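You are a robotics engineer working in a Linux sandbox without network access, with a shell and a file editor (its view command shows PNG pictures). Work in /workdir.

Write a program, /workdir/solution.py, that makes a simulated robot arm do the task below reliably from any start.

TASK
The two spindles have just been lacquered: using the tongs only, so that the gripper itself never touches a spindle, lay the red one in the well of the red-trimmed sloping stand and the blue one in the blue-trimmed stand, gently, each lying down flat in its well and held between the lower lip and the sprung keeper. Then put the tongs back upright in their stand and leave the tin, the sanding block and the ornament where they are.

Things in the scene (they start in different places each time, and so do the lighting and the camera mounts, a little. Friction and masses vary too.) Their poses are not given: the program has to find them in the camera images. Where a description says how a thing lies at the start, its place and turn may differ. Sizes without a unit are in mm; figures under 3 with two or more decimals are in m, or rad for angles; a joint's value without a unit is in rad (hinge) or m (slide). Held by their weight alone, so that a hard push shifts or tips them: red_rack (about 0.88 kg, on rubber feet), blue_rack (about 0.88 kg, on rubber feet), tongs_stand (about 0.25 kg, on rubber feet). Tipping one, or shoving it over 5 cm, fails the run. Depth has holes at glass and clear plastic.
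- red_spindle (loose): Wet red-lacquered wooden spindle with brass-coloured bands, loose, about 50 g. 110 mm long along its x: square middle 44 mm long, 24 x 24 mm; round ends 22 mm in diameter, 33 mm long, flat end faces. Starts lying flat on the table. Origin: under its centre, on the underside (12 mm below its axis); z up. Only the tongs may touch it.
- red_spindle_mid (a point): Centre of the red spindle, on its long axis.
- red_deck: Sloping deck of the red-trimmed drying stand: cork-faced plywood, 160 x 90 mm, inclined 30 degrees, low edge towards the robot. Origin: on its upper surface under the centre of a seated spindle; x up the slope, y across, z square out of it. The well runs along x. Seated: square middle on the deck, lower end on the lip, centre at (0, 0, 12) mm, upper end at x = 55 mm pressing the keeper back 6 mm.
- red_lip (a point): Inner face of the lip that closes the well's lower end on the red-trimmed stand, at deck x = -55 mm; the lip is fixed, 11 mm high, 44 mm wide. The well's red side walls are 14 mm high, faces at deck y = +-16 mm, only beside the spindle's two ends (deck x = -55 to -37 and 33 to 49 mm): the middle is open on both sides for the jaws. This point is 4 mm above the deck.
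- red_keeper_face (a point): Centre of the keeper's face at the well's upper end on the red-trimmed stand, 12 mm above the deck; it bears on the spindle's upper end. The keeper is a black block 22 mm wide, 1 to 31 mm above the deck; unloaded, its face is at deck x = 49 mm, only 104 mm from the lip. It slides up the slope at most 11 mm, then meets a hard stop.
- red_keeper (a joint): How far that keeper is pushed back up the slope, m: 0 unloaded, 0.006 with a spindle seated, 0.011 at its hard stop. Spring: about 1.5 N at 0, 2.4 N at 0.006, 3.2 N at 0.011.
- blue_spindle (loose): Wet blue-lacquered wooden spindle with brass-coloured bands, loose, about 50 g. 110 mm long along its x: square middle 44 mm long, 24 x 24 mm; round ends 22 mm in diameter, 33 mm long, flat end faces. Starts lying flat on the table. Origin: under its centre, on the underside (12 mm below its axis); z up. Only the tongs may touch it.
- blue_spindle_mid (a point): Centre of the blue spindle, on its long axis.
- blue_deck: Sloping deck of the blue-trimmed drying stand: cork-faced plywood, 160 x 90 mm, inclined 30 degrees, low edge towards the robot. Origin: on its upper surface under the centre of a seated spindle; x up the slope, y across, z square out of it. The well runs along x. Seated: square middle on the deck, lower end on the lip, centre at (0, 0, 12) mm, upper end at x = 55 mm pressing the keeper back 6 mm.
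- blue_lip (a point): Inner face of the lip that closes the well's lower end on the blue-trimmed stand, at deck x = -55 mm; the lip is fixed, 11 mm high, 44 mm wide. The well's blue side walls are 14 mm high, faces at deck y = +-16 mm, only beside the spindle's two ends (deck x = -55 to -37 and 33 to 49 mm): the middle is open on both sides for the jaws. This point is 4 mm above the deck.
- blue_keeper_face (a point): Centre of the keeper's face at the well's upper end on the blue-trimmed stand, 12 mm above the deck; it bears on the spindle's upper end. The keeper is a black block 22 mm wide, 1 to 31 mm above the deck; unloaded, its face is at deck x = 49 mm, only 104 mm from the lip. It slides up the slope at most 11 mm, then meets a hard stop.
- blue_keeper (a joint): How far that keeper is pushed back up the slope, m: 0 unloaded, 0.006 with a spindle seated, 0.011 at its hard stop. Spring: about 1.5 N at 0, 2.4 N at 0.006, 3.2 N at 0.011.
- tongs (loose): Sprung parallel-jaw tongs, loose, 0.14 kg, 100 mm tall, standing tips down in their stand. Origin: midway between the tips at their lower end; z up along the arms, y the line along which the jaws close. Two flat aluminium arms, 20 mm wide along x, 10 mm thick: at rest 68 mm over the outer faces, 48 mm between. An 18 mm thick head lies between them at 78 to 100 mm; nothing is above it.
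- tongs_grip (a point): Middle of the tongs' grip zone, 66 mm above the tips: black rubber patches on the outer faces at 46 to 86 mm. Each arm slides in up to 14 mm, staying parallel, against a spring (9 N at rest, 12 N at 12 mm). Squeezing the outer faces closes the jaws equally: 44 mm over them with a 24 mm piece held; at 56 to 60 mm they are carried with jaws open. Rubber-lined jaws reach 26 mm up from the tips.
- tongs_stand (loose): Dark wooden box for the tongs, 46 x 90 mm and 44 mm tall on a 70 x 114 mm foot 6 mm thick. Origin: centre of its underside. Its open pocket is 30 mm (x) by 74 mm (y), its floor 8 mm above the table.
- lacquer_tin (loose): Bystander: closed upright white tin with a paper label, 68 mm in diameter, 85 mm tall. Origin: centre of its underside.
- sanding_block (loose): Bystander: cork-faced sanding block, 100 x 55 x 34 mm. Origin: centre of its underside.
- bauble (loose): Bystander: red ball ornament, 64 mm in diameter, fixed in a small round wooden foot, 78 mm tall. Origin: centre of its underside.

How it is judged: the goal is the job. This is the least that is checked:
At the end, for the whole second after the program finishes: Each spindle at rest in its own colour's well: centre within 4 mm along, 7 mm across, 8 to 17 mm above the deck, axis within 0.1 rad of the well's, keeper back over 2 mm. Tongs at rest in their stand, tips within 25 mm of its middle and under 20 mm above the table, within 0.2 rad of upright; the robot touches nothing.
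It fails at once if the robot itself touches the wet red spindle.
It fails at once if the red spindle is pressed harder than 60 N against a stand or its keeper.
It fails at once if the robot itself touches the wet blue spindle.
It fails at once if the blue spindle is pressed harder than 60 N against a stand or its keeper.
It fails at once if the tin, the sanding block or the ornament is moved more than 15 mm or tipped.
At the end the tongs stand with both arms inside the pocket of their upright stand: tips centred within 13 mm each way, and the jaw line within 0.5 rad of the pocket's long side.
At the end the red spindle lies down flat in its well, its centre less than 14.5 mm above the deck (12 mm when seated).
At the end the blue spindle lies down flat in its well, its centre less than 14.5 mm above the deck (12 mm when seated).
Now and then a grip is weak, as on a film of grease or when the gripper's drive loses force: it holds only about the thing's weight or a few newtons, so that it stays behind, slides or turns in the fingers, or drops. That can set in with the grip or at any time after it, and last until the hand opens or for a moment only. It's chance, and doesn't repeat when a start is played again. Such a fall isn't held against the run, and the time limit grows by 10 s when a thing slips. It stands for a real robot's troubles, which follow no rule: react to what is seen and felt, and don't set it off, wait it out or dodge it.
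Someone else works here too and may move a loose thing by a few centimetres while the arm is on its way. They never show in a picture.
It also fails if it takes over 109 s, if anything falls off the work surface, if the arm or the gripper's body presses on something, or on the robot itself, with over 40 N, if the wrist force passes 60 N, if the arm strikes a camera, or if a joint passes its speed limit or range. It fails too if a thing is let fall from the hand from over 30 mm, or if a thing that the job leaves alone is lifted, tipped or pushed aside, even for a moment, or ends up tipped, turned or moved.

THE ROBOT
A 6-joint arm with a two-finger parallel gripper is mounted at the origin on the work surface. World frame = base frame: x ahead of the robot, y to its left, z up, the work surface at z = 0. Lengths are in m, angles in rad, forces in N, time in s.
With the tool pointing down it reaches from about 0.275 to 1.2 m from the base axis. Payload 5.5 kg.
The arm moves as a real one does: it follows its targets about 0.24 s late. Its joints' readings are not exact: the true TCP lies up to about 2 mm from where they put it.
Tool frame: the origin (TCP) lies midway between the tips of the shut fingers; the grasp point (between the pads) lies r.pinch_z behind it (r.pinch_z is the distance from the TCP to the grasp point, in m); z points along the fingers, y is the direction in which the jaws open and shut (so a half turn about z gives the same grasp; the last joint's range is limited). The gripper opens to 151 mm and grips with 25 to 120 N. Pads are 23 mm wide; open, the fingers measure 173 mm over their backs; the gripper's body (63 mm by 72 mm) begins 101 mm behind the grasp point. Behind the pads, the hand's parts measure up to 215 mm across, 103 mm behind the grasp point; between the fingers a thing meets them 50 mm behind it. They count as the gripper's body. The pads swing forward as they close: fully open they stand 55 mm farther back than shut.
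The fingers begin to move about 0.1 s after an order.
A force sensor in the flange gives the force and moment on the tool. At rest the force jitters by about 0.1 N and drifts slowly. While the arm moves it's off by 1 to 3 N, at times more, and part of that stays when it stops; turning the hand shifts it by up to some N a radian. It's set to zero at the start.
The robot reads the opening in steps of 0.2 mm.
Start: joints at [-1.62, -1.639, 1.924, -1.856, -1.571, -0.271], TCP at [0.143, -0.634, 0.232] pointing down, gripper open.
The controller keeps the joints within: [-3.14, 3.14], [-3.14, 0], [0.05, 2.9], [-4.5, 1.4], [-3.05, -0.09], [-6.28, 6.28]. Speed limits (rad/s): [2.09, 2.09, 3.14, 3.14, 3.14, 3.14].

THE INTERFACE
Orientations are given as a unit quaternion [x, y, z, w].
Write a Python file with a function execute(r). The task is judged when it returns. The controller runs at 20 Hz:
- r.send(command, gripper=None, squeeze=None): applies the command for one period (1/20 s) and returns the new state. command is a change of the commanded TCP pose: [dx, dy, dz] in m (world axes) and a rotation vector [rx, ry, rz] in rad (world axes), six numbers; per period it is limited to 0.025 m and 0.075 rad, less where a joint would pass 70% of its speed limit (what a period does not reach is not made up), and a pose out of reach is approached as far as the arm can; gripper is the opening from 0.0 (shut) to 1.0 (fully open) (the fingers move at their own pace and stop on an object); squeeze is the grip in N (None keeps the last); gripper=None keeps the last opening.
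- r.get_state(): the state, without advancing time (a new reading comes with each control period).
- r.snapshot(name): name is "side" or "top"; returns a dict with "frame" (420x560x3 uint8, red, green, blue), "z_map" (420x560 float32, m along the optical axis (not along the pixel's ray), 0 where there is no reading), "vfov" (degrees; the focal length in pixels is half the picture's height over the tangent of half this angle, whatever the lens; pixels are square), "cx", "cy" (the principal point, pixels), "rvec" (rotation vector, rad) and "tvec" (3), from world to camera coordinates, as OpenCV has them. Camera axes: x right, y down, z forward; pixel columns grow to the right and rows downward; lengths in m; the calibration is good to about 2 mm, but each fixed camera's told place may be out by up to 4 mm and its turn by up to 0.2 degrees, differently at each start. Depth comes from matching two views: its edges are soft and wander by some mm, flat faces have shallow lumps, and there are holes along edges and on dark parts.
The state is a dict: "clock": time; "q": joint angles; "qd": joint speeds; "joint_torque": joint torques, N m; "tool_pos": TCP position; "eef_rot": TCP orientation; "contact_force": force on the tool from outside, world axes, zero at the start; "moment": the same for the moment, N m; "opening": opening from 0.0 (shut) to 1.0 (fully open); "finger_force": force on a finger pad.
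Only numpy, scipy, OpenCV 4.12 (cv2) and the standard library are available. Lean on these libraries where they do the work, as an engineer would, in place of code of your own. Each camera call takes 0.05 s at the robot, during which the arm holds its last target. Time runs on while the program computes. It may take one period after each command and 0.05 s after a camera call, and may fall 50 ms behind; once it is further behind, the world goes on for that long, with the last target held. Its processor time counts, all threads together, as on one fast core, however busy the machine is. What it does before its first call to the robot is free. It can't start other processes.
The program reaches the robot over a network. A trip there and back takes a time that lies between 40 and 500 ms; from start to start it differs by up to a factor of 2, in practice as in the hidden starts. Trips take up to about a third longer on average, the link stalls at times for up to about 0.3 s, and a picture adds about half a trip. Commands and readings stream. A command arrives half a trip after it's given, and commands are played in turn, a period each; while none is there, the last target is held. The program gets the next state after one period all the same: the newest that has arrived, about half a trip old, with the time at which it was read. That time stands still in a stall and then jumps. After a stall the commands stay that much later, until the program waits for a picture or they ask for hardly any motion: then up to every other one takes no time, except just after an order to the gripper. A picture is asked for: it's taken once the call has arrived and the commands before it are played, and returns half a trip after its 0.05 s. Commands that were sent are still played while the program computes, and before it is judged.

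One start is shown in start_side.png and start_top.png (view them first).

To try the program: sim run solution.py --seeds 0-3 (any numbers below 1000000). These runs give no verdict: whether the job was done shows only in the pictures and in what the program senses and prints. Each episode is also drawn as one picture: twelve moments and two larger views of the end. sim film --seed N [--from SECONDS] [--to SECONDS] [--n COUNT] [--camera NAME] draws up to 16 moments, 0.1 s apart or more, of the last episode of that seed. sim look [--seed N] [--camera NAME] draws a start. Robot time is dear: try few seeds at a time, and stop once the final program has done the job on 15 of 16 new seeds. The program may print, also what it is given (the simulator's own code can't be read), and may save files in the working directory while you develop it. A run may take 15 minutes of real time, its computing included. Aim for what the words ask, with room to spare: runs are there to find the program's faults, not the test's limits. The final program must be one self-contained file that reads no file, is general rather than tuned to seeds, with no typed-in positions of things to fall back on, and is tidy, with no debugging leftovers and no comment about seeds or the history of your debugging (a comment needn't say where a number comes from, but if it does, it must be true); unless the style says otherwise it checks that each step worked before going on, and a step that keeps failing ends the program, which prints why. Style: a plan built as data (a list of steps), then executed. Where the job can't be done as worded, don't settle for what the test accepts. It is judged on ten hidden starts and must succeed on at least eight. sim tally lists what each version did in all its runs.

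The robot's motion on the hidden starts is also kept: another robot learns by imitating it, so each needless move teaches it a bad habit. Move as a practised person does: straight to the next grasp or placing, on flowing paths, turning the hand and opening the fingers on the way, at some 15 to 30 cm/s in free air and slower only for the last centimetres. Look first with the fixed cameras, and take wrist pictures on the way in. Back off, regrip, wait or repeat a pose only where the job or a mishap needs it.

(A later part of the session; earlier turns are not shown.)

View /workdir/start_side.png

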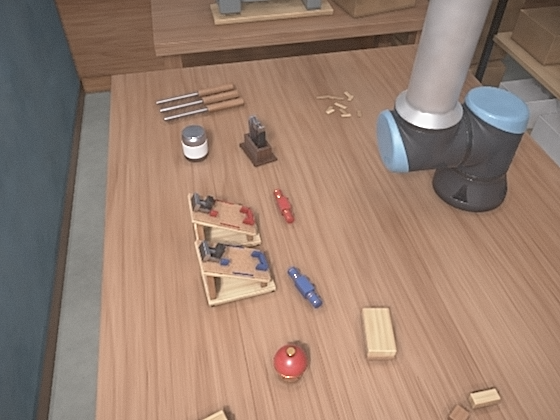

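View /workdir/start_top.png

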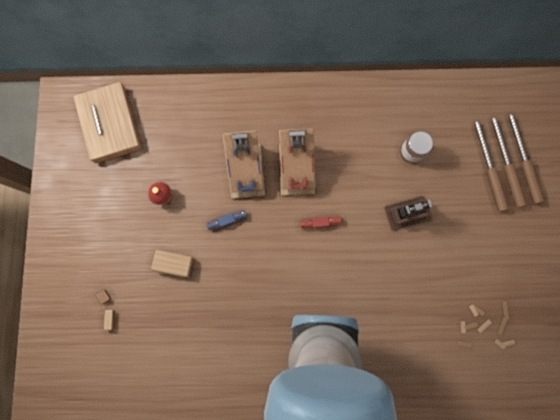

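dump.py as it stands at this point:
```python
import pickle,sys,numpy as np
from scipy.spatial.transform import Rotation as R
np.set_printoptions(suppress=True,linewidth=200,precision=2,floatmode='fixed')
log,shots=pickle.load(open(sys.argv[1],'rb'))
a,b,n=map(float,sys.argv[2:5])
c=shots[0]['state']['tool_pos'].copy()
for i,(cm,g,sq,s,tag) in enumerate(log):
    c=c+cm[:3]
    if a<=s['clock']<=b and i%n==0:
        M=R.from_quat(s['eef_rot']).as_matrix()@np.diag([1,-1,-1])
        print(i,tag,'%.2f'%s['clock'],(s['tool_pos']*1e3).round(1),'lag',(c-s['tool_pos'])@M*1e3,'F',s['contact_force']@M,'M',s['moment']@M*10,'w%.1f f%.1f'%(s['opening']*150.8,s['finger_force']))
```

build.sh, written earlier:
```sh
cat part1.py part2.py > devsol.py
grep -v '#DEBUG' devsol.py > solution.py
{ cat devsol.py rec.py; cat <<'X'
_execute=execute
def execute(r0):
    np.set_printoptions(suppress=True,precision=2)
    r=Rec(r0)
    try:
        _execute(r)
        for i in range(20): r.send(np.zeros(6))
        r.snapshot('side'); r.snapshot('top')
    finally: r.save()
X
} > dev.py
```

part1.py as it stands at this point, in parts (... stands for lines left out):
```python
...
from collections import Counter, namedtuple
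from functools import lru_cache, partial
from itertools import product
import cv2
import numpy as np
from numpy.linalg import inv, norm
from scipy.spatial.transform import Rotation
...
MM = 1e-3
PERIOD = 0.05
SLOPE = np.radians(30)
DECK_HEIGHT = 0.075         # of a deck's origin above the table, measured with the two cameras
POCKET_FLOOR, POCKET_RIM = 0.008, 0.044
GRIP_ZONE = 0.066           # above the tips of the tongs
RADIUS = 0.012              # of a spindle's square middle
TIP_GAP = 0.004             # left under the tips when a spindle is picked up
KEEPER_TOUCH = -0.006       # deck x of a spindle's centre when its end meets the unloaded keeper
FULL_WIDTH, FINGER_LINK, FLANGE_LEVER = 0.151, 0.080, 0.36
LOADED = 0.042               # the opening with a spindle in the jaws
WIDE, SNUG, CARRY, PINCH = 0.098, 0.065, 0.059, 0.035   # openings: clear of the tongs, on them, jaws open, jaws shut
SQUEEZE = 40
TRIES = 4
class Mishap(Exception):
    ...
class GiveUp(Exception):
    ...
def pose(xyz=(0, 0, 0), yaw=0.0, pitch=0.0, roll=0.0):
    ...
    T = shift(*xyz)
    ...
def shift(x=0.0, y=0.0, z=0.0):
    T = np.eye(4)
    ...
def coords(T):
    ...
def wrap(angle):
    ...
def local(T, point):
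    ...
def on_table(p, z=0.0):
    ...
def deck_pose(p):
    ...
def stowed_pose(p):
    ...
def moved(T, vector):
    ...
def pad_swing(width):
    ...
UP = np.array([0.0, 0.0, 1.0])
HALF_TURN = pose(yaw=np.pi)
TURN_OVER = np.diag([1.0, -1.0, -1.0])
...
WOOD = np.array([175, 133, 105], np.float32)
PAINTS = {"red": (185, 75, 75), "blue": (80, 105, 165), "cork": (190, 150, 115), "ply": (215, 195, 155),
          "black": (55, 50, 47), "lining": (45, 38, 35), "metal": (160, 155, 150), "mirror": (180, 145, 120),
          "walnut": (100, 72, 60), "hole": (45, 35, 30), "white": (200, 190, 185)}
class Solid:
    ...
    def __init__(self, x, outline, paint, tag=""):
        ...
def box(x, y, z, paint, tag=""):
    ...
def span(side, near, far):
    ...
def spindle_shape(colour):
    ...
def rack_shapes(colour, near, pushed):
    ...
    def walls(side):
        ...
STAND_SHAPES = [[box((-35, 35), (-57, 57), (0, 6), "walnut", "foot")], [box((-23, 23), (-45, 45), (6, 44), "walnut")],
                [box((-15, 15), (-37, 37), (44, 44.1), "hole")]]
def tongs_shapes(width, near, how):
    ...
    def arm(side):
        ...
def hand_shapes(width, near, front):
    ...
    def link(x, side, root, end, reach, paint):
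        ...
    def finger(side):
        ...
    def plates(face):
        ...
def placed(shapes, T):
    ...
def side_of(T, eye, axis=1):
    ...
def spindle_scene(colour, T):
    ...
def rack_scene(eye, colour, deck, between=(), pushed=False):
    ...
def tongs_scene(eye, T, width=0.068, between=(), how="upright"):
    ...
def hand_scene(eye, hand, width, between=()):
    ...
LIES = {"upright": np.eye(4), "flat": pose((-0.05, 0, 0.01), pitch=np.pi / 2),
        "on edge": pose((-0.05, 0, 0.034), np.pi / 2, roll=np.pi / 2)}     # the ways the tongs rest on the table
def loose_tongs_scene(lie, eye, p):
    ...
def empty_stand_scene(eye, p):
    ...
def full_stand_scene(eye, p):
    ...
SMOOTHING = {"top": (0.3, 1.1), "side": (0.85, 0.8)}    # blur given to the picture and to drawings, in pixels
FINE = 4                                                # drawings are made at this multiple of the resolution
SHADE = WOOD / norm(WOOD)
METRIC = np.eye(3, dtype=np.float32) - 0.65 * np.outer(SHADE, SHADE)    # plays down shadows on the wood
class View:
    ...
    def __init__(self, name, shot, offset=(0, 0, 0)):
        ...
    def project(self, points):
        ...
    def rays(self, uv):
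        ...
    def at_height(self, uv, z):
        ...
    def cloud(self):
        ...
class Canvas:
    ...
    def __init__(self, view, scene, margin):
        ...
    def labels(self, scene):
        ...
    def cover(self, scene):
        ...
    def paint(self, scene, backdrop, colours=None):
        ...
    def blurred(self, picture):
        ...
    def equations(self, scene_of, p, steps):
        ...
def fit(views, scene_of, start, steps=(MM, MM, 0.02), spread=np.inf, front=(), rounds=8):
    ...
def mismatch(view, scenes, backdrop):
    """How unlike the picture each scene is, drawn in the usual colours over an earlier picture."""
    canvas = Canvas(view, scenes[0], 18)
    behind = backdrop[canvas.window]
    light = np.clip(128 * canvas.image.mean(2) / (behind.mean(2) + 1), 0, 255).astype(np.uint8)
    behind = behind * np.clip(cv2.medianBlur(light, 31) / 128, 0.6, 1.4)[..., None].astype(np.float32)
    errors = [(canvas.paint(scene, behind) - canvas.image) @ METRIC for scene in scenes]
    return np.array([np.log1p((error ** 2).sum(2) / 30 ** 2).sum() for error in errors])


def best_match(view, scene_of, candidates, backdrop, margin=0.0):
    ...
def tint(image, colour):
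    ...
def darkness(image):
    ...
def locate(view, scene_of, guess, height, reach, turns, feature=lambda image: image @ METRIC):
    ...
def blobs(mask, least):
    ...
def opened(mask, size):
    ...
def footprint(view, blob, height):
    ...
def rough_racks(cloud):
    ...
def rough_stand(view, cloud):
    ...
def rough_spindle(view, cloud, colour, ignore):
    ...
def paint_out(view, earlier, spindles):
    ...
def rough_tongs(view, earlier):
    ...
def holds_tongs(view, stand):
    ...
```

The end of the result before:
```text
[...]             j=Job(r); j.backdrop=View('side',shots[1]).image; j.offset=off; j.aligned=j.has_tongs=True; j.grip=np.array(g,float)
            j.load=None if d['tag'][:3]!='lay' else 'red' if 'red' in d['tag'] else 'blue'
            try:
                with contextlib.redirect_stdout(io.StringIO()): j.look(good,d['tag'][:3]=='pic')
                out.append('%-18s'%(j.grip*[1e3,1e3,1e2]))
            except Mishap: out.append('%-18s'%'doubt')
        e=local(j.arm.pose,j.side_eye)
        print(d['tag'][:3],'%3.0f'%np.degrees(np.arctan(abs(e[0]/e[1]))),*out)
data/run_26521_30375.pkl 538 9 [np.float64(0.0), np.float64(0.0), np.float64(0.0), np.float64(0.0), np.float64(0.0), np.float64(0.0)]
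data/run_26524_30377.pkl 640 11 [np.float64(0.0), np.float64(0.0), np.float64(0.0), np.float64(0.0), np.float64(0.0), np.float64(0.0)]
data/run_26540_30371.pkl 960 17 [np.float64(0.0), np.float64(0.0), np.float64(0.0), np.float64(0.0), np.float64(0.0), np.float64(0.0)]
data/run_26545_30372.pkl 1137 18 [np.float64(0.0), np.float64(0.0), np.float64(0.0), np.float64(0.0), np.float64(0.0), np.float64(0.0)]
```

```bash
cd /workdir && python3 dump.py data/run_26521_30375.pkl 29.5 33 1 | cut -c1-210; python3 -c "
import pickle
for f in ['26521_30375','26524_30377','26540_30371','26545_30372']:
  l,s=pickle.load(open('data/run_%s.pkl'%f,'rb')); print(f,[(d['name'][0],d['tag'][:12]) for d in s])"
```

```text
494 stand the fallen tongs up 29.54 [ 380.90 -287.20  145.50] lag [ 17.68   0.61 -54.06] F [ 4.96  3.95 -0.28] M [  1.53 -12.61   0.27] w83.9 f0.0
495 stand the fallen tongs up 29.59 [ 381.00 -286.90  137.90] lag [ 18.13   0.33 -54.21] F [ 3.52  3.60 -0.27] M [  1.61 -13.41   0.18] w83.9 f0.0
496 stand the fallen tongs up 29.64 [ 381.00 -286.80  130.20] lag [ 18.09   0.14 -53.82] F [4.39 4.98 0.52] M [  1.93 -14.38   0.12] w83.9 f0.0
497 stand the fallen tongs up 29.69 [ 380.90 -286.70  122.40] lag [ 17.05   0.03 -52.99] F [4.23 3.47 0.50] M [  1.40 -15.01   0.22] w83.9 f0.0
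498 stand the fallen tongs up 29.74 [ 380.60 -286.60  114.60] lag [ 14.55  -0.03 -51.37] F [3.72 3.58 0.38] M [  1.55 -15.89   0.03] w83.9 f0.0
499 stand the fallen tongs up 29.79 [ 380.20 -286.70  106.80] lag [ 12.09  -0.05 -48.62] F [4.41 4.44 0.66] M [  1.49 -16.79   0.03] w83.9 f0.0
500 stand the fallen tongs up 29.84 [ 379.60 -286.80   98.90] lag [  9.80  -0.04 -44.30] F [4.22 4.92 0.47] M [  1.70 -18.20  -0.05] w83.9 f0.0
501 stand the fallen tongs up 29.89 [ 378.70 -286.90   91.30] lag [  7.65  -0.02 -38.67] F [5.33 4.23 1.08] M [  1.41 -19.56   0.20] w83.9 f0.0
502 stand the fallen tongs up 29.94 [ 377.30 -287.20   84.00] lag [  5.70   0.01 -32.24] F [5.17 3.81 1.13] M [  1.52 -20.49   0.13] w83.9 f0.0
503 stand the fallen tongs up 29.98 [ 375.90 -287.40   78.40] lag [  4.34  -0.00 -26.83] F [6.09 3.85 0.88] M [  1.61 -21.07   0.17] w83.9 f0.0
504 stand the fallen tongs up 30.04 [ 373.50 -287.80   71.60] lag [  2.88  -0.03 -19.74] F [5.80 4.00 0.46] M [  1.49 -20.73   0.29] w83.9 f0.0
505 stand the fallen tongs up 30.09 [ 371.60 -288.10   66.70] lag [  1.99  -0.06 -14.57] F [ 5.11  3.93 -0.75] M [  1.66 -20.49   0.10] w83.9 f0.0
506 stand the fallen tongs up 30.14 [ 369.80 -288.40   62.90] lag [  1.38  -0.09 -10.45] F [ 3.92  3.81 -1.09] M [  1.57 -20.14   0.05] w83.9 f0.0
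507 stand the fallen tongs up 30.19 [ 368.40 -288.70   60.00] lag [ 0.94 -0.11 -7.27] F [ 4.10  3.78 -1.06] M [  1.76 -20.26   0.16] w83.9 f0.0
508 stand the fallen tongs up 30.24 [ 367.40 -288.90   58.00] lag [ 0.65 -0.10 -4.95] F [ 4.07  3.22 -0.51] M [  1.46 -20.02   0.23] w83.9 f0.0
509 stand the fallen tongs up 30.29 [ 366.70 -289.00   56.50] lag [ 0.45 -0.08 -3.34] F [ 3.91  2.92 -0.63] M [  1.52 -20.05   0.14] w83.9 f0.0
510 stand the fallen tongs up 30.34 [ 366.20 -289.10   55.60] lag [ 0.30 -0.07 -2.25] F [ 3.75  3.78 -0.52] M [  1.57 -19.81   0.06] w83.9 f0.0
511 stand the fallen tongs up 30.38 [ 365.90 -289.20   55.00] lag [ 0.21 -0.06 -1.61] F [ 3.59  3.73 -0.18] M [  1.60 -19.79   0.03] w83.9 f0.0
512 stand the fallen tongs up 30.44 [ 365.60 -289.30   54.40] lag [ 0.13 -0.04 -1.00] F [3.46 4.24 0.09] M [  1.75 -19.74  -0.03] w83.9 f0.0
513 stand the fallen tongs up 30.48 [ 365.50 -289.30   54.20] lag [ 0.10 -0.03 -0.77] F [ 3.70  3.97 -0.18] M [  1.79 -19.82   0.10] w83.9 f0.0
514 stand the fallen tongs up 30.54 [ 365.40 -289.30   53.90] lag [ 0.06 -0.02 -0.44] F [3.39 3.97 0.11] M [  1.79 -19.72  -0.03] w83.9 f0.0
515 stand the fallen tongs up 30.58 [ 365.30 -289.30   53.80] lag [ 0.04 -0.02 -0.76] F [3.39 3.67 0.12] M [  1.64 -19.73   0.10] w83.9 f0.0
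516 stand the fallen tongs up 30.64 [ 365.30 -289.40   53.70] lag [ 0.03 -0.01 -1.81] F [3.60 3.74 0.04] M [  1.61 -19.77   0.09] w83.9 f0.0
517 stand the fallen tongs up 30.69 [ 365.20 -289.40   53.60] lag [ 0.02 -0.01 -4.05] F [3.59 3.60 0.07] M [  1.59 -19.79   0.07] w83.9 f0.0
518 stand the fallen tongs up 30.74 [ 365.20 -289.40   53.60] lag [ 0.01 -0.00 -7.03] F [3.73 3.51 0.21] M [  1.63 -19.72   0.11] w83.9 f0.0
519 stand the fallen tongs up 30.79 [ 365.20 -289.40   53.50] lag [  0.00   0.01 -10.43] F [3.75 3.61 0.18] M [  1.67 -19.85   0.13] w83.9 f0.0
520 stand the fallen tongs up 30.84 [ 365.10 -289.40   53.40] lag [ -0.01   0.03 -13.72] F [3.60 3.28 0.59] M [  1.50 -19.73   0.14] w83.9 f0.0
521 stand the fallen tongs up 30.89 [ 364.80 -289.50   52.90] lag [ -0.02   0.06 -16.69] F [3.47 3.32 0.95] M [  1.41 -19.73   0.12] w83.9 f0.0
522 stand the fallen tongs up 30.94 [ 364.20 -289.70   52.10] lag [ -0.04   0.09 -19.18] F [3.25 3.35 0.70] M [  1.30 -19.61   0.14] w83.9 f0.0
523 stand the fallen tongs up 30.99 [ 363.40 -289.80   50.80] lag [ -0.05   0.12 -21.12] F [3.66 3.79 0.99] M [  1.50 -19.63   0.11] w83.9 f0.0
524 stand the fallen tongs up 31.04 [ 362.20 -290.10   49.10] lag [ -0.06   0.12 -22.52] F [4.21 4.13 0.54] M [  1.66 -19.83   0.10] w83.9 f0.0
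525 stand the fallen tongs up 31.08 [ 361.00 -290.30   47.40] lag [ -0.06   0.12 -23.96] F [4.46 4.18 0.65] M [  1.84 -19.87   0.08] w83.9 f0.0
526 stand the fallen tongs up 31.14 [ 359.20 -290.60   44.70] lag [ -0.06   0.11 -24.19] F [3.70 3.70 0.28] M [  1.78 -19.78   0.05] w83.9 f0.0
527 stand the fallen tongs up 31.19 [ 357.50 -290.90   42.20] lag [ -0.07   0.11 -24.66] F [3.57 4.27 0.45] M [  1.86 -19.80   0.01] w83.9 f0.0
528 stand the fallen tongs up 31.24 [ 355.70 -291.30   39.60] lag [ -0.07   0.10 -24.97] F [ 3.44  3.66 -0.14] M [  1.57 -19.70   0.03] w83.9 f0.0
529 stand the fallen tongs up 31.29 [ 353.80 -291.60   36.90] lag [ -0.07   0.09 -25.17] F [ 3.60  3.83 -0.00] M [  1.85 -19.86   0.06] w83.9 f0.0
530 stand the fallen tongs up 31.34 [ 351.90 -292.00   34.20] lag [ -0.07   0.10 -25.31] F [3.82 4.17 0.10] M [  1.69 -19.82   0.08] w83.9 f0.0
531 stand the fallen tongs up 31.39 [ 350.00 -292.40   31.40] lag [ -0.07   0.09 -25.40] F [3.80 4.54 0.27] M [  1.67 -20.02   0.25] w83.9 f0.0
532 stand the fallen tongs up 31.44 [ 348.10 -292.70   28.50] lag [ -0.08   0.09 -25.12] F [3.88 3.72 0.26] M [  1.72 -19.92   0.16] w83.9 f0.0
533 stand the fallen tongs up 31.49 [ 346.10 -293.10   25.70] lag [ -0.07   0.09 -24.10] F [ 4.38  3.69 -0.40] M [  1.74 -19.95   0.23] w83.9 f0.0
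534 stand the fallen tongs up 31.54 [ 344.20 -293.40   22.90] lag [ -0.07   0.07 -21.97] F [4.44 4.04 0.01] M [  1.58 -20.04   0.24] w83.9 f0.0
535 stand the fallen tongs up 31.59 [ 342.20 -293.80   20.00] lag [ -0.06   0.06 -19.01] F [3.53 3.93 0.25] M [  1.60 -19.75   0.07] w83.9 f0.0
536 stand the fallen tongs up 31.64 [ 340.30 -294.20   17.20] lag [ -0.07   0.07 -15.66] F [4.13 3.51 0.68] M [  1.41 -19.94   0.21] w83.9 f0.0
537 stand the fallen tongs up 31.69 [ 338.60 -295.00   14.80] lag [  0.07   0.58 -12.70] F [-13.64   6.29  29.19] M [-5.22 44.10 -7.72] w83.9 f17.2
26521_30375 [('t', 'find the thi'), ('s', 'find the thi'), ('s', 'take the ton'), ('s', 'pick up the '), ('s', 'lay the blue'), ('s', 'measure the '), ('s', 'put the tong'), ('t', 'find the thi'), ('s', 'find the thi')]
26524_30377 [('t', 'find the thi'), ('s', 'find the thi'), ('s', 'take the ton'), ('s', 'pick up the '), ('s', 'lay the blue'), ('s', 'pick up the '), ('s', 'lay the red '), ('s', 'put the tong'), ('s', 'withdraw'), ('s', 'withdraw'), ('t', 'withdraw')]
26540_30371 [('t', 'find the thi'), ('s', 'find the thi'), ('s', 'take the ton'), ('t', 'find the thi'), ('s', 'find the thi'), ('s', 'take the ton'), ('s', 'pick up the '), ('s', 'lay the red '), ('s', 'pick up the '), ('s', 'lay the blue'), ('s', 'put the tong'), ('s', 'measure the '), ('s', 'measure the '), ('s', 'put the tong'), ('s', 'withdraw'), ('s', 'withdraw'), ('t', 'withdraw')]
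26545_30372 [('t', 'find the thi'), ('s', 'find the thi'), ('s', 'take the ton'), ('s', 'pick up the '), ('s', 'lay the blue'), ('s', 'measure the '), ('s', 'put the tong'), ('s', 'take the ton'), ('s', 'pick up the '), ('s', 'lay the blue'), ('s', 'pick up the '), ('s', 'lay the red '), ('s', 'put the tong'), ('s', 'measure the '), ('s', 'put the tong'), ('s', 'withdraw'), ('s', 'withdraw'), ('t', 'withdraw')]
```

```bash
cd /workdir && cat t10.py show.py; OMP_NUM_THREADS=1 python3 t10.py data/run_26521_30375.pkl
```

```text
from devsol import *
import pickle,time,sys,io,contextlib,glob
np.set_printoptions(suppress=True,precision=3,linewidth=200)
class R:
    pinch_z=.018
    def get_state(s): return s.st
    def send(s,*a,**k): return s.st
    def snapshot(s,n): return s.d[n]
for fn in sys.argv[1:]:
    log,shots=pickle.load(open(fn,'rb')); r=R(); r.st=shots[0]['state']; r.d={d['name']:d for d in shots[:2]}
    j=Job(r); j.survey(); r.d={d['name']:d for d in shots[2:3]}; r.st=shots[2]['state']; j.arm.state=r.st; j.arm.target=j.arm.pose; j.look()
    r.d={d['name']:d for d in shots[-2:]}; r.st=shots[-1]['state']; j.arm.state=r.st; j.arm.target=j.arm.pose
    j.travel=lambda *a:None
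    t=time.time()
    try:
        j.search_again(); print(j.loose,j.seated,time.time()-t)
        j.travel=lambda *a:1/0
        j.right_tongs()
    except Exception as e: print(repr(e),time.time()-t)
import pickle,sys,cv2,numpy as np
from part1 import View
ims=[]
for fn in sys.argv[1:]:
    log,shots=pickle.load(open(fn,'rb'))
    for d in shots:
        if d['name']!='side' or d['k']==0: continue
        u,v=View('side',d).project(d['state']['tool_pos']-[0,0,.04]).astype(int)
        im=cv2.getRectSubPix(d['frame'][...,::-1].copy(),(100,110),(float(u),float(v)))
        im=cv2.resize(im,None,fx=3.3,fy=3.3,interpolation=cv2.INTER_CUBIC); cv2.putText(im,'%s %.1f'%(d['tag'],d['state']['clock']),(5,20),0,.7,(0,255,255),2); ims.append(im)
while len(ims)%6: ims.append(ims[0]*0)
cv2.imwrite(f'pics/side.png',np.vstack([np.hstack(ims[i:i+6]) for i in range(0,len(ims),6)]))
  look [-2.3  4.1 -3.6] [-3.4 -4.8  0.   0.   0.   0.   0.   0. ] 3.92
  tint [0. 0.]
  tint [0. 0.]
  holds 0
  holds 0
  stand 0.8 [ 2.8  7.1 15.7] [-1.  -6.7 15.7]
  grey [[60.0, 0.44, -0.25], [552.0, 0.33, -0.29]]
  loose [(-216, 'upright'), (-213, 'upright'), (-179, 'flat'), (-471, 'flat'), (-199, 'on edge'), (-350, 'on edge'), (12, 'upright'), (11, 'upright'), (422, 'flat'), (87, 'flat'), (-354, 'on edge'), (-559, 'on edge')]
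('flat', array([ 0.33 , -0.294,  0.187])) set() 1.145211935043335
  right [ 0.332 -0.294  0.004  0.187  0.611  0.   ] [ 0.281 -0.303  0.524] 0.038032737937714695
ZeroDivisionError('division by zero') 1.2120075225830078
```

```bash
cd /workdir && cat > t11.py <<'E'
from devsol import *
import pickle,sys
log,shots=pickle.load(open('data/run_26521_30375.pkl','rb'))
ims=[]
for d in shots[-2:]:
    v=View(d['name'],d,np.array([-2.3,4.1,-3.6])*1e-3 if d['name']=='side' else np.zeros(3))
    sc=loose_tongs_scene('flat',v.eye,np.array([.33,-.294,.187]))
    c=Canvas(v,sc,25)
    a=d['frame'][c.window].astype(np.float32); b=c.paint(sc,np.full_like(a,160))
    ims.append(cv2.resize(np.hstack([a,b]).clip(0,255).astype(np.uint8)[...,::-1],(1200,560),interpolation=cv2.INTER_CUBIC))
cv2.imwrite('pics/t.png',np.vstack(ims))
E
OMP_NUM_THREADS=1 python3 t11.py
```

View /workdir/pics/t.png

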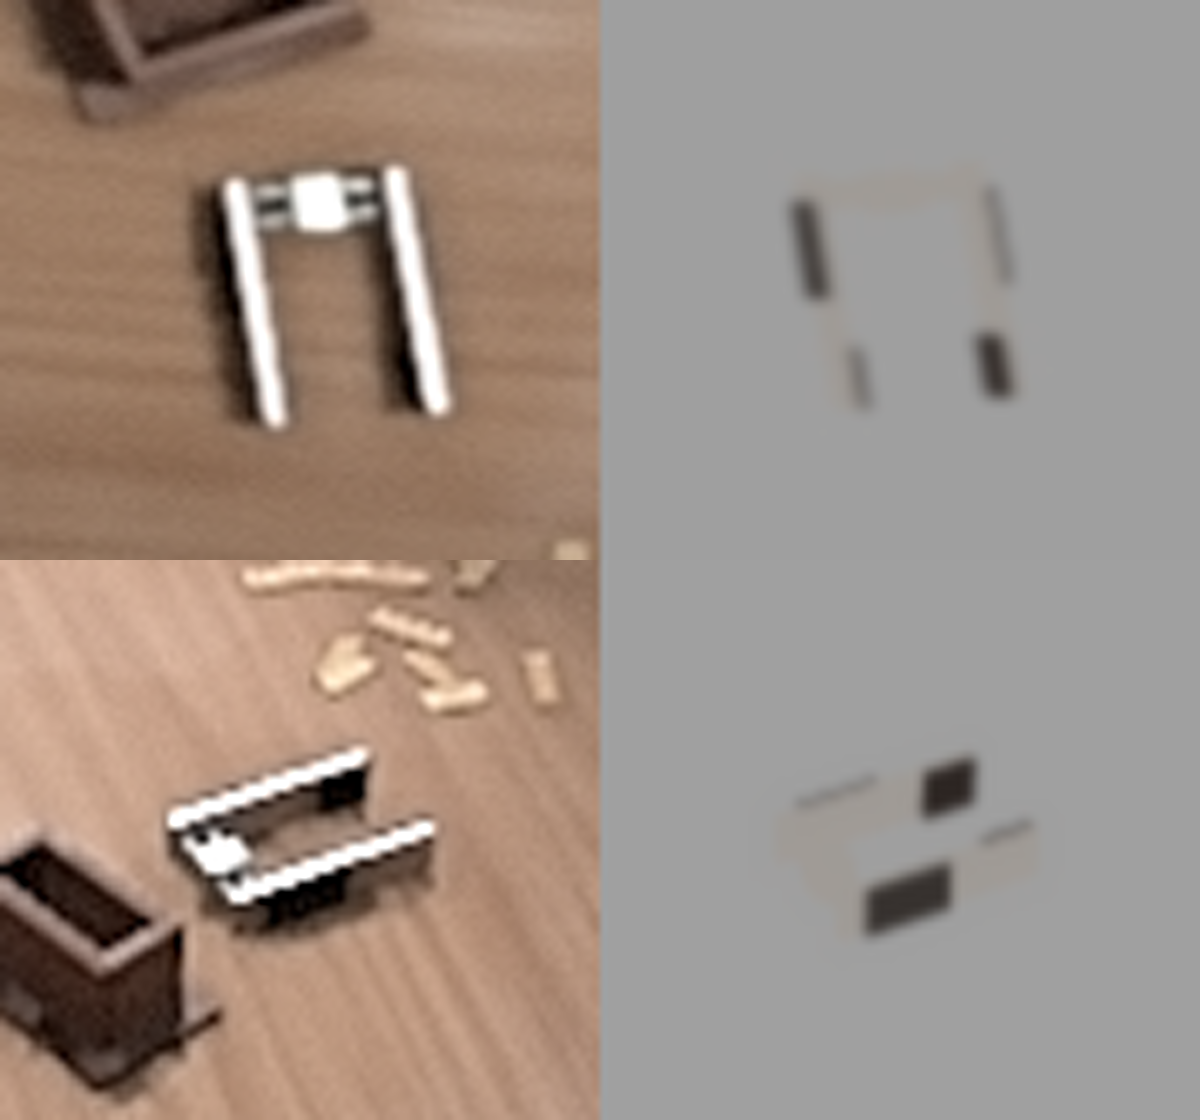

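```bash
cd /workdir && cat > t12.py <<'E'
from devsol import *
import devsol,pickle,time,sys,io,contextlib,glob
np.set_printoptions(suppress=True,precision=1,linewidth=200)
class R:
    pinch_z=.018
    def get_state(s): return s.d['state']
    def send(s,*a,**k): return s.d['state']
    def snapshot(s,n): return s.d
def bm(view, scene_of, candidates, backdrop, margin=0.0):
    costs = mismatch(view, [scene_of(view.eye, p) for p in candidates], backdrop)
    if len(candidates)>100:
        c=Canvas(view,scene_of(view.eye,candidates[0])[4:-4],8); b=backdrop[c.window]@METRIC
        o=np.argsort(costs)[:3]; OUT.append('c0 %.0f best %s clutter %.1f'%(costs[0],[(round(costs[i]),*(candidates[i][3:5]*[1e3,1e2]).round().tolist()) for i in o],norm(b.std((0,1)))))
    costs[0]-=margin
    return candidates[np.argmin(costs)]
devsol.best_match=bm
for fn in sorted(glob.glob('data/run_2*.pkl'))[1:]:
    log,shots=pickle.load(open(fn,'rb')); off=None; n=0
    for d in shots:
        if d['k']==0 or d['name']=='top': continue
        r=R(); r.d=d; OUT=[]
        if off is None:
            j=Job(r); j.backdrop=View('side',shots[1]).image
            with contextlib.redirect_stdout(io.StringIO()): v,h=j.look()
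            off=j.offset; continue
        if d['tag'][:3] not in('mea',): continue
        j=Job(r); j.backdrop=View('side',shots[1]).image; j.offset=off; j.aligned=j.has_tongs=True
        with contextlib.redirect_stdout(io.StringIO()): j.look(True)
        print(fn[9:],round(d['state']['clock']),(d['state']['tool_pos']*1e3).round(),j.grip*[1e3,1e3,1e2],*OUT)
E
OMP_NUM_THREADS=1 python3 t12.py; python3 show.py data/run_26521_30375.pkl data/run_26540_30371.pkl
```

View /workdir/pics/side.png

```text
26129_16113.pkl 16 [541. -89. 191.] [ 0.6 -1.1  1.4] c0 2614 best [(2614, 0.0, 0.0), (2614, -0.0, 0.0), (2617, 6.0, 0.0)] clutter 24.3
26299_20339.pkl 17 [629. -48. 219.] [-1.2 -1.2 -2.1] c0 2723 best [(2723, 0.0, 0.0), (2723, -0.0, 0.0), (2753, 6.0, 0.0)] clutter 10.5
26521_30375.pkl 15 [590. 147. 202.] [ -0.  -38.1 -45.7] c0 4551 best [(4320, -42.0, -48.0), (4324, -48.0, -48.0), (4332, -36.0, -48.0)] clutter 27.5
26540_30371.pkl 47 [ 536. -239.  158.] [-1.3 -1.9  1.8] c0 2161 best [(2161, 0.0, 0.0), (2161, -0.0, 0.0), (2169, -6.0, 0.0)] clutter 12.4
26540_30371.pkl 47 [ 536. -239.  159.] [-1.2 -1.8  1.5] c0 2166 best [(2166, 0.0, 0.0), (2166, -0.0, 0.0), (2180, -6.0, 0.0)] clutter 12.4
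26545_30372.pkl 21 [479.  20. 146.] [ 0.3 -1.  -0.5] c0 2500 best [(2500, 0.0, 0.0), (2500, -0.0, 0.0), (2535, -6.0, 0.0)] clutter 10.8
26545_30372.pkl 57 [ 458. -304.  159.] [ -2.8 -13.3   5.9] c0 1807 best [(1672, -12.0, 12.0), (1688, -18.0, 12.0), (1707, -12.0, 0.0)] clutter 10.1
```

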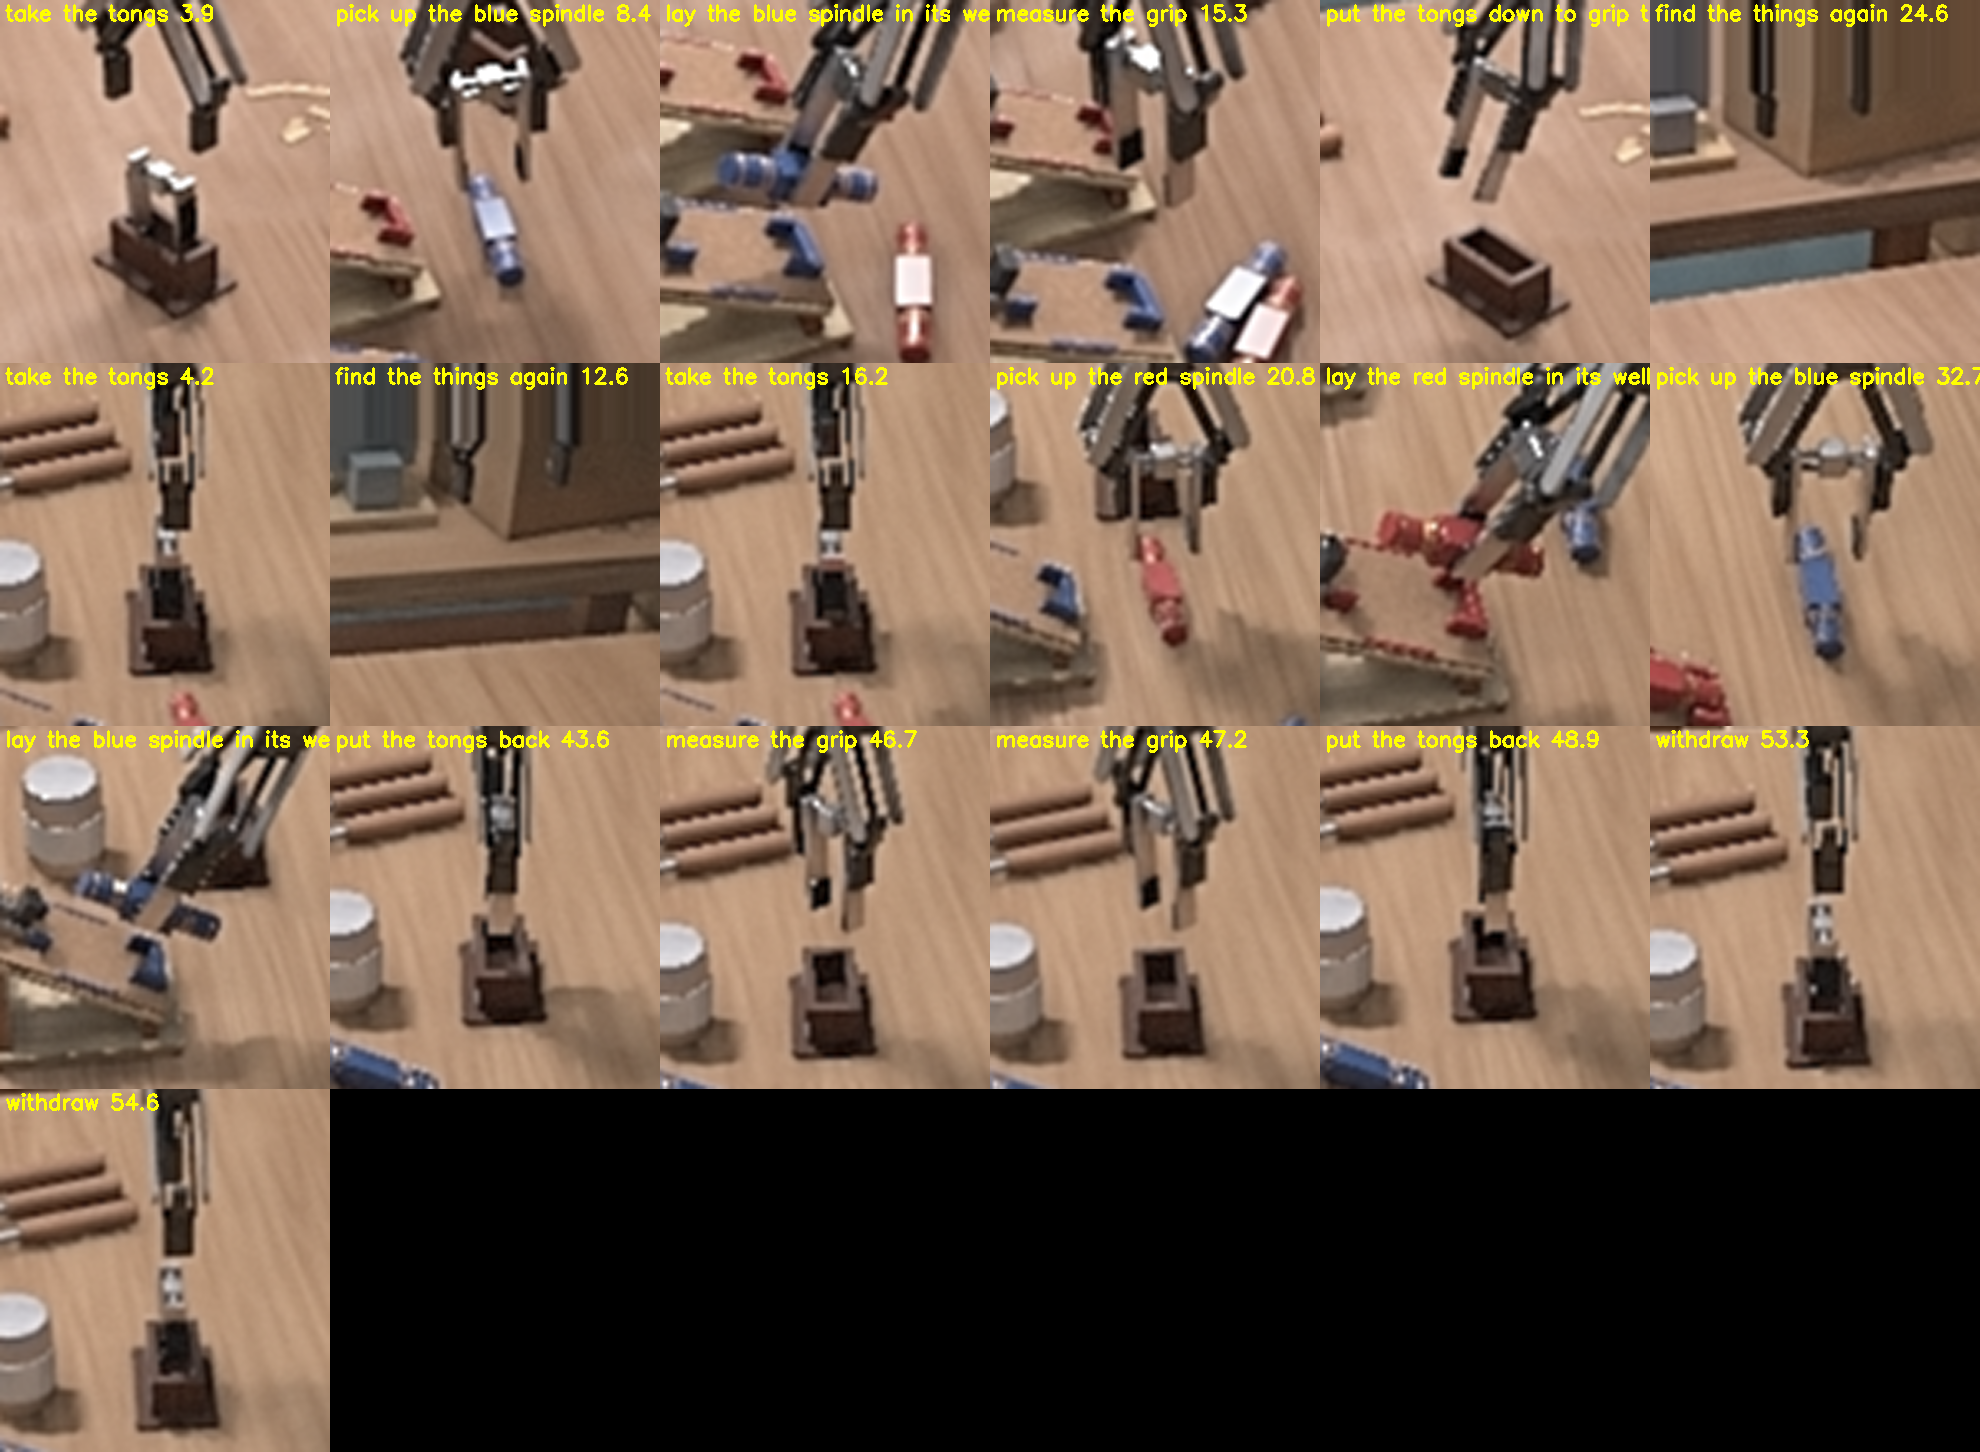

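```bash
cd /workdir && OMP_NUM_THREADS=1 python3 t8.py > t8_before.txt 2>&1; python3 - <<'E'
s=open('part1.py').read()
s=s.replace('''    """How unlike the picture each scene is, drawn in the usual colours over an earlier picture."""
''','''    """How unlike the picture each scene is, drawn in the usual colours over an earlier picture.

    What has since given way to bare table is left out of the earlier picture."""
''')
s=s.replace('''.astype(np.float32)
    errors = [''','''.astype(np.float32)
    table = np.median(canvas.image, (0, 1))
    off_table, off_earlier = (norm((canvas.image - other) @ METRIC, axis=2) for other in (table, behind))
    behind[(off_table < 20) & (off_table < off_earlier)] = table
    errors = [''')
open('part1.py','w').write(s)
E
sh build.sh; OMP_NUM_THREADS=1 python3 t12.py;  OMP_NUM_THREADS=1 python3 t8.py > t8_after.txt 2>&1; diff t8_before.txt t8_after.txt | grep '^[<>]' | head -120; wc -l t8_after.txt
```

```text
26129_16113.pkl 16 [541. -89. 191.] [ 0.6 -1.1  1.4] c0 2346 best [(2346, 0.0, 0.0), (2346, -0.0, 0.0), (2356, 6.0, 0.0)] clutter 24.3
26299_20339.pkl 17 [629. -48. 219.] [-1.2 -1.2 -2.1] c0 2595 best [(2595, 0.0, 0.0), (2595, -0.0, 0.0), (2634, 6.0, 0.0)] clutter 10.5
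26521_30375.pkl 15 [590. 147. 202.] [ 0.4 14.8 11. ] c0 4054 best [(4026, 12.0, 12.0), (4027, 12.0, 24.0), (4045, 6.0, 0.0)] clutter 26.9
26540_30371.pkl 47 [ 536. -239.  158.] [-1.3 -1.9  1.8] c0 2074 best [(2074, 0.0, 0.0), (2074, -0.0, 0.0), (2083, -6.0, 0.0)] clutter 12.4
26540_30371.pkl 47 [ 536. -239.  159.] [-1.2 -1.8  1.5] c0 2056 best [(2056, 0.0, 0.0), (2056, -0.0, 0.0), (2071, -6.0, 0.0)] clutter 12.4
26545_30372.pkl 21 [479.  20. 146.] [ 0.3 -1.  -0.5] c0 2303 best [(2303, 0.0, 0.0), (2303, -0.0, 0.0), (2341, -6.0, 0.0)] clutter 10.8
26545_30372.pkl 57 [ 458. -304.  159.] [ -2.8 -13.3   5.9] c0 1681 best [(1558, -12.0, 12.0), (1579, -18.0, 12.0), (1581, -12.0, 0.0)] clutter 10.1
< put   3 [-1.2 -0.2 -0. ]   [-0.6  9.8 -0.1]   doubt              doubt              [-0.9 -1.3  0.7]  
> put   3 [-1.2 -0.2 -0. ]   [-0.6  9.8 -0.1]   [-1.  20.  -0.2]   doubt              [-0.3  9.5 -9.1]  
< pic  82 [ 0.  0. -0.]      doubt              doubt              [  0.   0. -30.]   [0.  0.1 1.1]     
< lay  37 [1.6 0.1 0.7]      [ 2.3 -0.1  4. ]   [ 2.3 -0.1  4. ]   [ 2.3 -0.1  4. ]   [ 2.3 -0.1  4. ]  
< pic  88 [0. 0. 0.]         [-0. 10. -0.]      doubt              [ -0.  -0. -30.]   [-0.   2.6  1.6]  
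< put  22 [0.8 0.1 0.1]      [ 0.   9.8 -0.1]   doubt              doubt              [1.1 0.2 1.5]     
< pic  88 [0. 0. 0.]         [-0. 10.  0.]      doubt              [ -0.  -0. -30.]   [-0.   1.9  3. ]  
< lay  34 [ 1.5 -0.2  0.5]   [ 1.6 -0.6  1.8]   [ 1.6 -0.6  1.8]   [ 1.6 -0.6  1.8]   [ 1.6 -0.6  1.8]  
< put  28 [ 0.5 -0.  -0.1]   [-0.   9.7  0.1]   doubt              doubt              [ 0.5 -0.5 -0.7]  
> pic  82 [ 0.  0. -0.]      [-0. 10.  0.]      doubt              [  0.   0. -30.]   [-0.   0.1  1.1]  
> lay  37 [1.7 0.  0.7]      [2.2 0.  3.9]      [2.2 0.  3.9]      [2.2 0.  3.9]      [2.2 0.  3.9]     
> pic  88 [0. 0. 0.]         [-0. 10. -0.]      doubt              [ -0.  -0. -30.]   [-0.   2.7  2. ]  
> put  22 [0.8 0.1 0.1]      [ 0.2  9.8 -0.1]   doubt              doubt              [0.8 1.2 0.9]     
> pic  88 [0. 0. 0.]         doubt              doubt              [ -0.  -0. -30.]   [0.  0.6 1. ]     
> lay  34 [ 1.5 -0.2  0.6]   [ 1.6 -0.5  1.8]   [ 1.6 -0.5  1.8]   [ 1.6 -0.5  1.8]   [ 1.6 -0.5  1.8]  
> put  28 [ 0.6 -0.1 -0.1]   [-0.   9.7  0.1]   doubt              [  1.6   0.  -30. ] [ 0.5 -0.4 -1. ]  
< lay  28 [ 0.5 -1.6 -3.1]   [ 0.5 -1.6 -3.1]   [ 0.5 -1.6 -3.1]   [ 0.5 -1.6 -3.1]   [ 0.5 -1.6 -3.1]  
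< pic  75 [ 0.  0. -0.]      [ 0. 10.  0.]      doubt              [  0.   0. -30.]   [0.  6.  9.4]     
> lay  28 [ 0.7 -3.1 -3. ]   [ 0.7 -3.1 -3. ]   [ 0.7 -3.1 -3. ]   [ 0.7 -3.1 -3. ]   [ 0.7 -3.1 -3. ]  
> pic  75 [ 0.  0. -0.]      doubt              doubt              [  0.   0. -30.]   [ 0.   1.4 -2. ]  
< pic  75 [-0. -0. -0.]      [ 0. 10.  0.]      doubt              [  0.   0. -30.]   [-0.   8.  18.3]  
> pic  75 [-0. -0. -0.]      [ 0. 10.  0.]      doubt              [  0.   0. -30.]   [-0.  -1.1 -1.5]  
< pic  75 [-0. -0. -0.]      [-0. 10.  0.]      doubt              [  0.   0. -30.]   [-0.   8.  18.5]  
> pic  75 [-0. -0. -0.]      [-0. 10.  0.]      doubt              [  0.   0. -30.]   [-0.   0.7 -1.7]  
< pic  87 [0. 0. 0.]         [-0. 10. -0.]      doubt              [ -0.  -0. -30.]   [-0.  10.3 30.7]  
> pic  87 [0. 0. 0.]         [-0. 10. -0.]      doubt              [ -0.  -0. -30.]   [-0.   2.5  3.6]  
< put  32 [ 0.3 -0.2 -0. ]   doubt              doubt              doubt              [ 0.4 -0.8  1. ]  
> put  32 [ 0.3 -0.2 -0. ]   [-0.3  9.7 -0. ]   doubt              doubt              [ 0.4 -0.8  1. ]  
< pic  87 [-0.  0. -0.]      [ 0. 10. -0.]      doubt              [  0.  -0. -30.]   [  0.    6.3 -13.3]
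< put  13 doubt              doubt              doubt              doubt              [ -0.9  -1.3 -47.8]
< put   3 [-0.6  0.1 -0.3]   [-0.5  9.7 -0.3]   doubt              [  0.3  -0.  -29.6] [  1.2  -1.  -24.3]
< put   6 [-1.2  0.4 -0. ]   [-0.9 10.  -0. ]   doubt              doubt              [-0.2  3.7 -6. ]  
< put  14 [-3.2  0.3  0.8]   [-2.9 10.   0.5]   doubt              doubt              [-2.1  2.2 10.1]  
> pic  87 [-0.  0. -0.]      [ 0. 10. -0.]      doubt              [  0.  -0. -30.]   [  0.    5.2 -71.4]
> put  13 doubt              doubt              doubt              [ -0.6  -0.  -30.1] [ -0.9  -1.3 -47.8]
> put   3 [-0.6  0.1 -0.3]   [-0.5  9.7 -0.3]   doubt              doubt              [-0.8  0.1 -4.5]  
> put   6 [-1.2  0.4 -0. ]   [-0.9 10.  -0. ]   doubt              doubt              [-0.9  4.2 -0.1]  
> put  14 doubt              [-2.9 10.   0.5]   doubt              doubt              [-2.1  2.2 10.1]  
< put  14 doubt              doubt              doubt              doubt              [ -0.6  -0.4 -48.6]
> put  14 [-0.2  0.  -0.1]   doubt              doubt              [ -0.4  -0.  -30.1] [-1.4  0.4 -4.7]  
< put   7 [ 0.7 -0.1  0. ]   doubt              doubt              doubt              [ 0.9 -1.   0.5]  
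> put   7 [ 0.7 -0.1  0. ]   [0.7 9.9 0. ]      doubt              [  0.8   0.  -30. ] [ 0.6 -0.9 -1.8]  
< pic  88 [-0.  0. -0.]      doubt              doubt              [  0.  -0. -30.]   [  0.    6.5 -10.7]
> pic  88 [-0.  0. -0.]      doubt              doubt              [  0.  -0. -30.]   [0.  1.4 1.8]     
< pic  86 [0. 0. 0.]         [-0. 10. -0.]      doubt              [ -0.  -0. -30.]   [-0.   3.9  2.1]  
> pic  86 [0. 0. 0.]         doubt              doubt              [ -0.  -0. -30.]   [-0.   4.1  0.2]  
< pic  54 [0. 0. 0.]         [ 0. 10. -0.]      doubt              [  0.  -0. -30.]   [ 0.   2.4 -0.4]  
< pic  49 [0. 0. 0.]         [ 0. 10. -0.]      doubt              [  0.   0. -30.]   [ 0.   1.8 -0. ]  
> pic  54 [0. 0. 0.]         [ 0. 10. -0.]      doubt              [  0.  -0. -30.]   [ 0.   1.9 -0.3]  
> pic  49 [0. 0. 0.]         doubt              doubt              [  0.   0. -30.]   [ 0.   1.8 -0. ]  
< pic  84 [-0.  0. -0.]      doubt              doubt              [  0.  -0. -30.]   [ 0.   1.4 -0.2]  
> pic  84 [-0.  0. -0.]      doubt              doubt              [  0.  -0. -30.]   [-0.   0.5 -2.7]  
< put   4 [ 0.2 -0.1  0. ]   doubt              doubt              doubt              [ 0.1 -1.4  0.1]  
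> put   4 [ 0.2 -0.1  0. ]   [ 0.3  9.8 -0. ]   doubt              doubt              [ 0.1 -1.4  0.1]  
< pic  36 [ 0. -0. -0.]      [ 0. 10. -0.]      doubt              [  0.  -0. -30.]   [ 0.  -0.5 -1. ]  
> pic  36 [ 0. -0. -0.]      [ 0. 10. -0.]      doubt              [  0.  -0. -30.]   [ 0.  -1.1 -1.3]  
< pic  86 [0. 0. 0.]         [-0. 10. -0.]      doubt              [ -0.  -0. -30.]   [-0.   3.6  2.9]  
< lay  27 [ -0.8  -5.7 -15.6] [ -0.8  -5.7 -15.6] [ -0.8  -5.7 -15.6] [ -1.4  -0.  -29.6] [ -0.8  -5.7 -15.6]
> pic  86 [0. 0. 0.]         doubt              doubt              [ -0.  -0. -30.]   [-0.   3.2  1.8]  
> lay  27 [ 1.8  0.2 -1.5]   [ 1.8  0.2 -1.5]   [ 1.8  0.2 -1.5]   [ -1.4  -0.  -29.6] [ 1.8  0.2 -1.5]  
< pic  82 [0. 0. 0.]         [-0. 10. -0.]      doubt              [ -0.  -0. -30.]   [0.  7.8 7.1]     
> pic  82 [0. 0. 0.]         doubt              doubt              [ -0.  -0. -30.]   [-0.   3.8 -1.7]  
< put   7 [ 0.2 -0.2  0.2]   [0.5 9.8 0.1]      doubt              doubt              [ 0.6 -1.3  1.2]  
> put   7 [ 0.2 -0.2  0.2]   [0.5 9.8 0.1]      doubt              doubt              [0.8 4.9 1.7]     
< put   4 [ 0.5 -0.2 -0.1]   doubt              doubt              doubt              [ 0.5 -1.2 -0.7]  
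< pic  35 [-0. -0.  0.]      doubt              doubt              [ -0.  -0. -30.]   [-0.  -0.4  2.7]  
> put   4 [ 0.5 -0.2 -0.1]   [0.5 9.8 0. ]      doubt              doubt              [ 0.5 -1.2 -0.7]  
> pic  35 [-0. -0.  0.]      doubt              doubt              [ -0.  -0. -30.]   [  0.  -36.4  92.1]
< put   3 [ 0.1 -0.1  0.1]   doubt              doubt              doubt              [ 0. -1. -0.]     
> put   3 [ 0.1 -0.1  0.1]   [ 0.2  9.8 -0. ]   doubt              doubt              [ 0. -1. -0.]     
< lay  42 [ 0.3 -0.5  0.1]   [ 0.2 -2.8  0. ]   [ 0.2 -2.8  0. ]   [ 0.2 -2.8  0. ]   [ 0.2 -2.8  0. ]  
< pic  59 [0. 0. 0.]         [ 0. 10.  0.]      doubt              [ -0.  -0. -30.]   [ 0.  11.3  9. ]  
> lay  42 [ 0.2 -2.8  0. ]   [ 0.2 -2.8  0. ]   [ 0.2 -2.8  0. ]   [ 0.2 -2.8  0. ]   [ 0.2 -2.8  0. ]  
> pic  59 [0. 0. 0.]         [ 0. 10.  0.]      doubt              [ -0.  -0. -30.]   [ 0.   1.6 -0.5]  
< put  17 [-0.5 -0.3  0. ]   doubt              doubt              doubt              [-0.7 -2.3  0.7]  
> put  17 [-0.5 -0.3  0. ]   doubt              doubt              doubt              [-0.5 -1.6  0.5]  
< pic  84 [-0.  0. -0.]      [ 0. 10.  0.]      doubt              [  0.  -0. -30.]   [ 0.   0.7 -1.4]  
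> pic  84 [-0.  0. -0.]      doubt              doubt              [  0.  -0. -30.]   [ 0.   0.6 -0.3]  
< put   2 [-0.1 -0.1  0.1]   [-0.2  9.8 -0. ]   doubt              doubt              [ 0.  -0.6  1.2]  
> put   2 [-0.1 -0.1  0.1]   [-0.2  9.8 -0. ]   doubt              doubt              [0.  5.3 0.7]     
< pic  89 [-0.  0. -0.]      [ 0. 10.  0.]      doubt              [  0.  -0. -30.]   [ -0.    9.5 -23.1]
> pic  89 [-0.  0. -0.]      [ 0. 10.  0.]      doubt              [  0.  -0. -30.]   [ -0.    5.1 -11.8]
< put   4 [-0.4 -0.3  0.1]   doubt              doubt              doubt              [-0.4 -1.9  0.2]  
> put   4 [-0.4 -0.3  0.1]   [-0.4  9.9  0.1]   doubt              doubt              [-0.4 -1.9  0.2]  
< pic  64 [ 0.  0. -0.]      [-0. 10. -0.]      doubt              [  0.   0. -30.]   [ 0.   5.5 -2.4]  
> pic  64 [ 0.  0. -0.]      [-0. 10. -0.]      doubt              [  0.   0. -30.]   [ 0.   3.5 -1.9]  
< put  49 [ 1.4 -0.3 -0.3]   [ 0.7  9.9 -0.2]   doubt              doubt              [ 1.  -1.5 -3.4]  
> put  49 [ 1.4 -0.3 -0.3]   doubt              doubt              doubt              [ 1.  -1.5 -3.4]  
< pic  78 [0. 0. 0.]         doubt              doubt              [ -0.   0. -30.]   [0.  2.4 1.8]     
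< lay  38 [ 2.2 -0.4 -0.5]   [ 2.2 -1.  -1.4]   [ 2.2 -1.  -1.4]   [ 2.2 -1.  -1.4]   [ 2.2 -1.  -1.4]  
< put  45 [ 1.1 -0.6  0.3]   doubt              doubt              doubt              [ 1.5 -1.7  1.5]  
> pic  78 [0. 0. 0.]         doubt              doubt              [ -0.   0. -30.]   [0.  2.4 1.7]     
> lay  38 [ 2.3 -0.4 -0.4]   [ 2.3 -1.  -1.4]   [ 2.3 -1.  -1.4]   [ 2.3 -1.  -1.4]   [ 2.3 -1.  -1.4]  
> put  45 [ 1.2 -0.6  0.4]   doubt              doubt              doubt              [ 1.6 -1.6  1.5]  
< pic  77 [-0.  0. -0.]      [ 0. 10.  0.]      doubt              [  0.  -0. -30.]   [ -0.    8.8 -22. ]
> pic  77 [-0.  0. -0.]      [ 0. 10.  0.]      doubt              [  0.  -0. -30.]   [ 0.   1.6 -4. ]  
< put  17 [ 0.2 -0.2 -0.2]   doubt              doubt              doubt              [ 0.4 -1.3 -0.7]  
> put  17 [ 0.2 -0.2 -0.2]   doubt              doubt              [ -0.4   0.  -29.9] [ 0.4 -1.3 -0.7]  
< lay  40 [-1.5 -0.6  0.3]   [-1.4 -1.7  1.7]   [-1.4 -1.7  1.7]   [-1.4 -1.7  1.7]   [-1.4 -1.7  1.7]  
< put  17 doubt              doubt              doubt              [ -1.6   0.  -29.7] [ -3.2 -12.3   7. ]
< put  17 doubt              doubt              doubt              [ -1.2  -0.  -29.8] [ -2.7 -12.6   8. ]
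> lay  40 [-1.4 -1.7  1.7]   [-1.4 -1.7  1.7]   [-1.4 -1.7  1.7]   [-1.4 -1.7  1.7]   [-1.4 -1.7  1.7]  
> put  17 doubt              doubt              doubt              [ -1.6   0.  -29.7] [ -1.1  -5.7 -19.3]
> put  17 doubt              doubt              doubt              [ -1.2  -0.  -29.8] [ -0.9  -6.2 -21.4]
156 t8_after.txt
```

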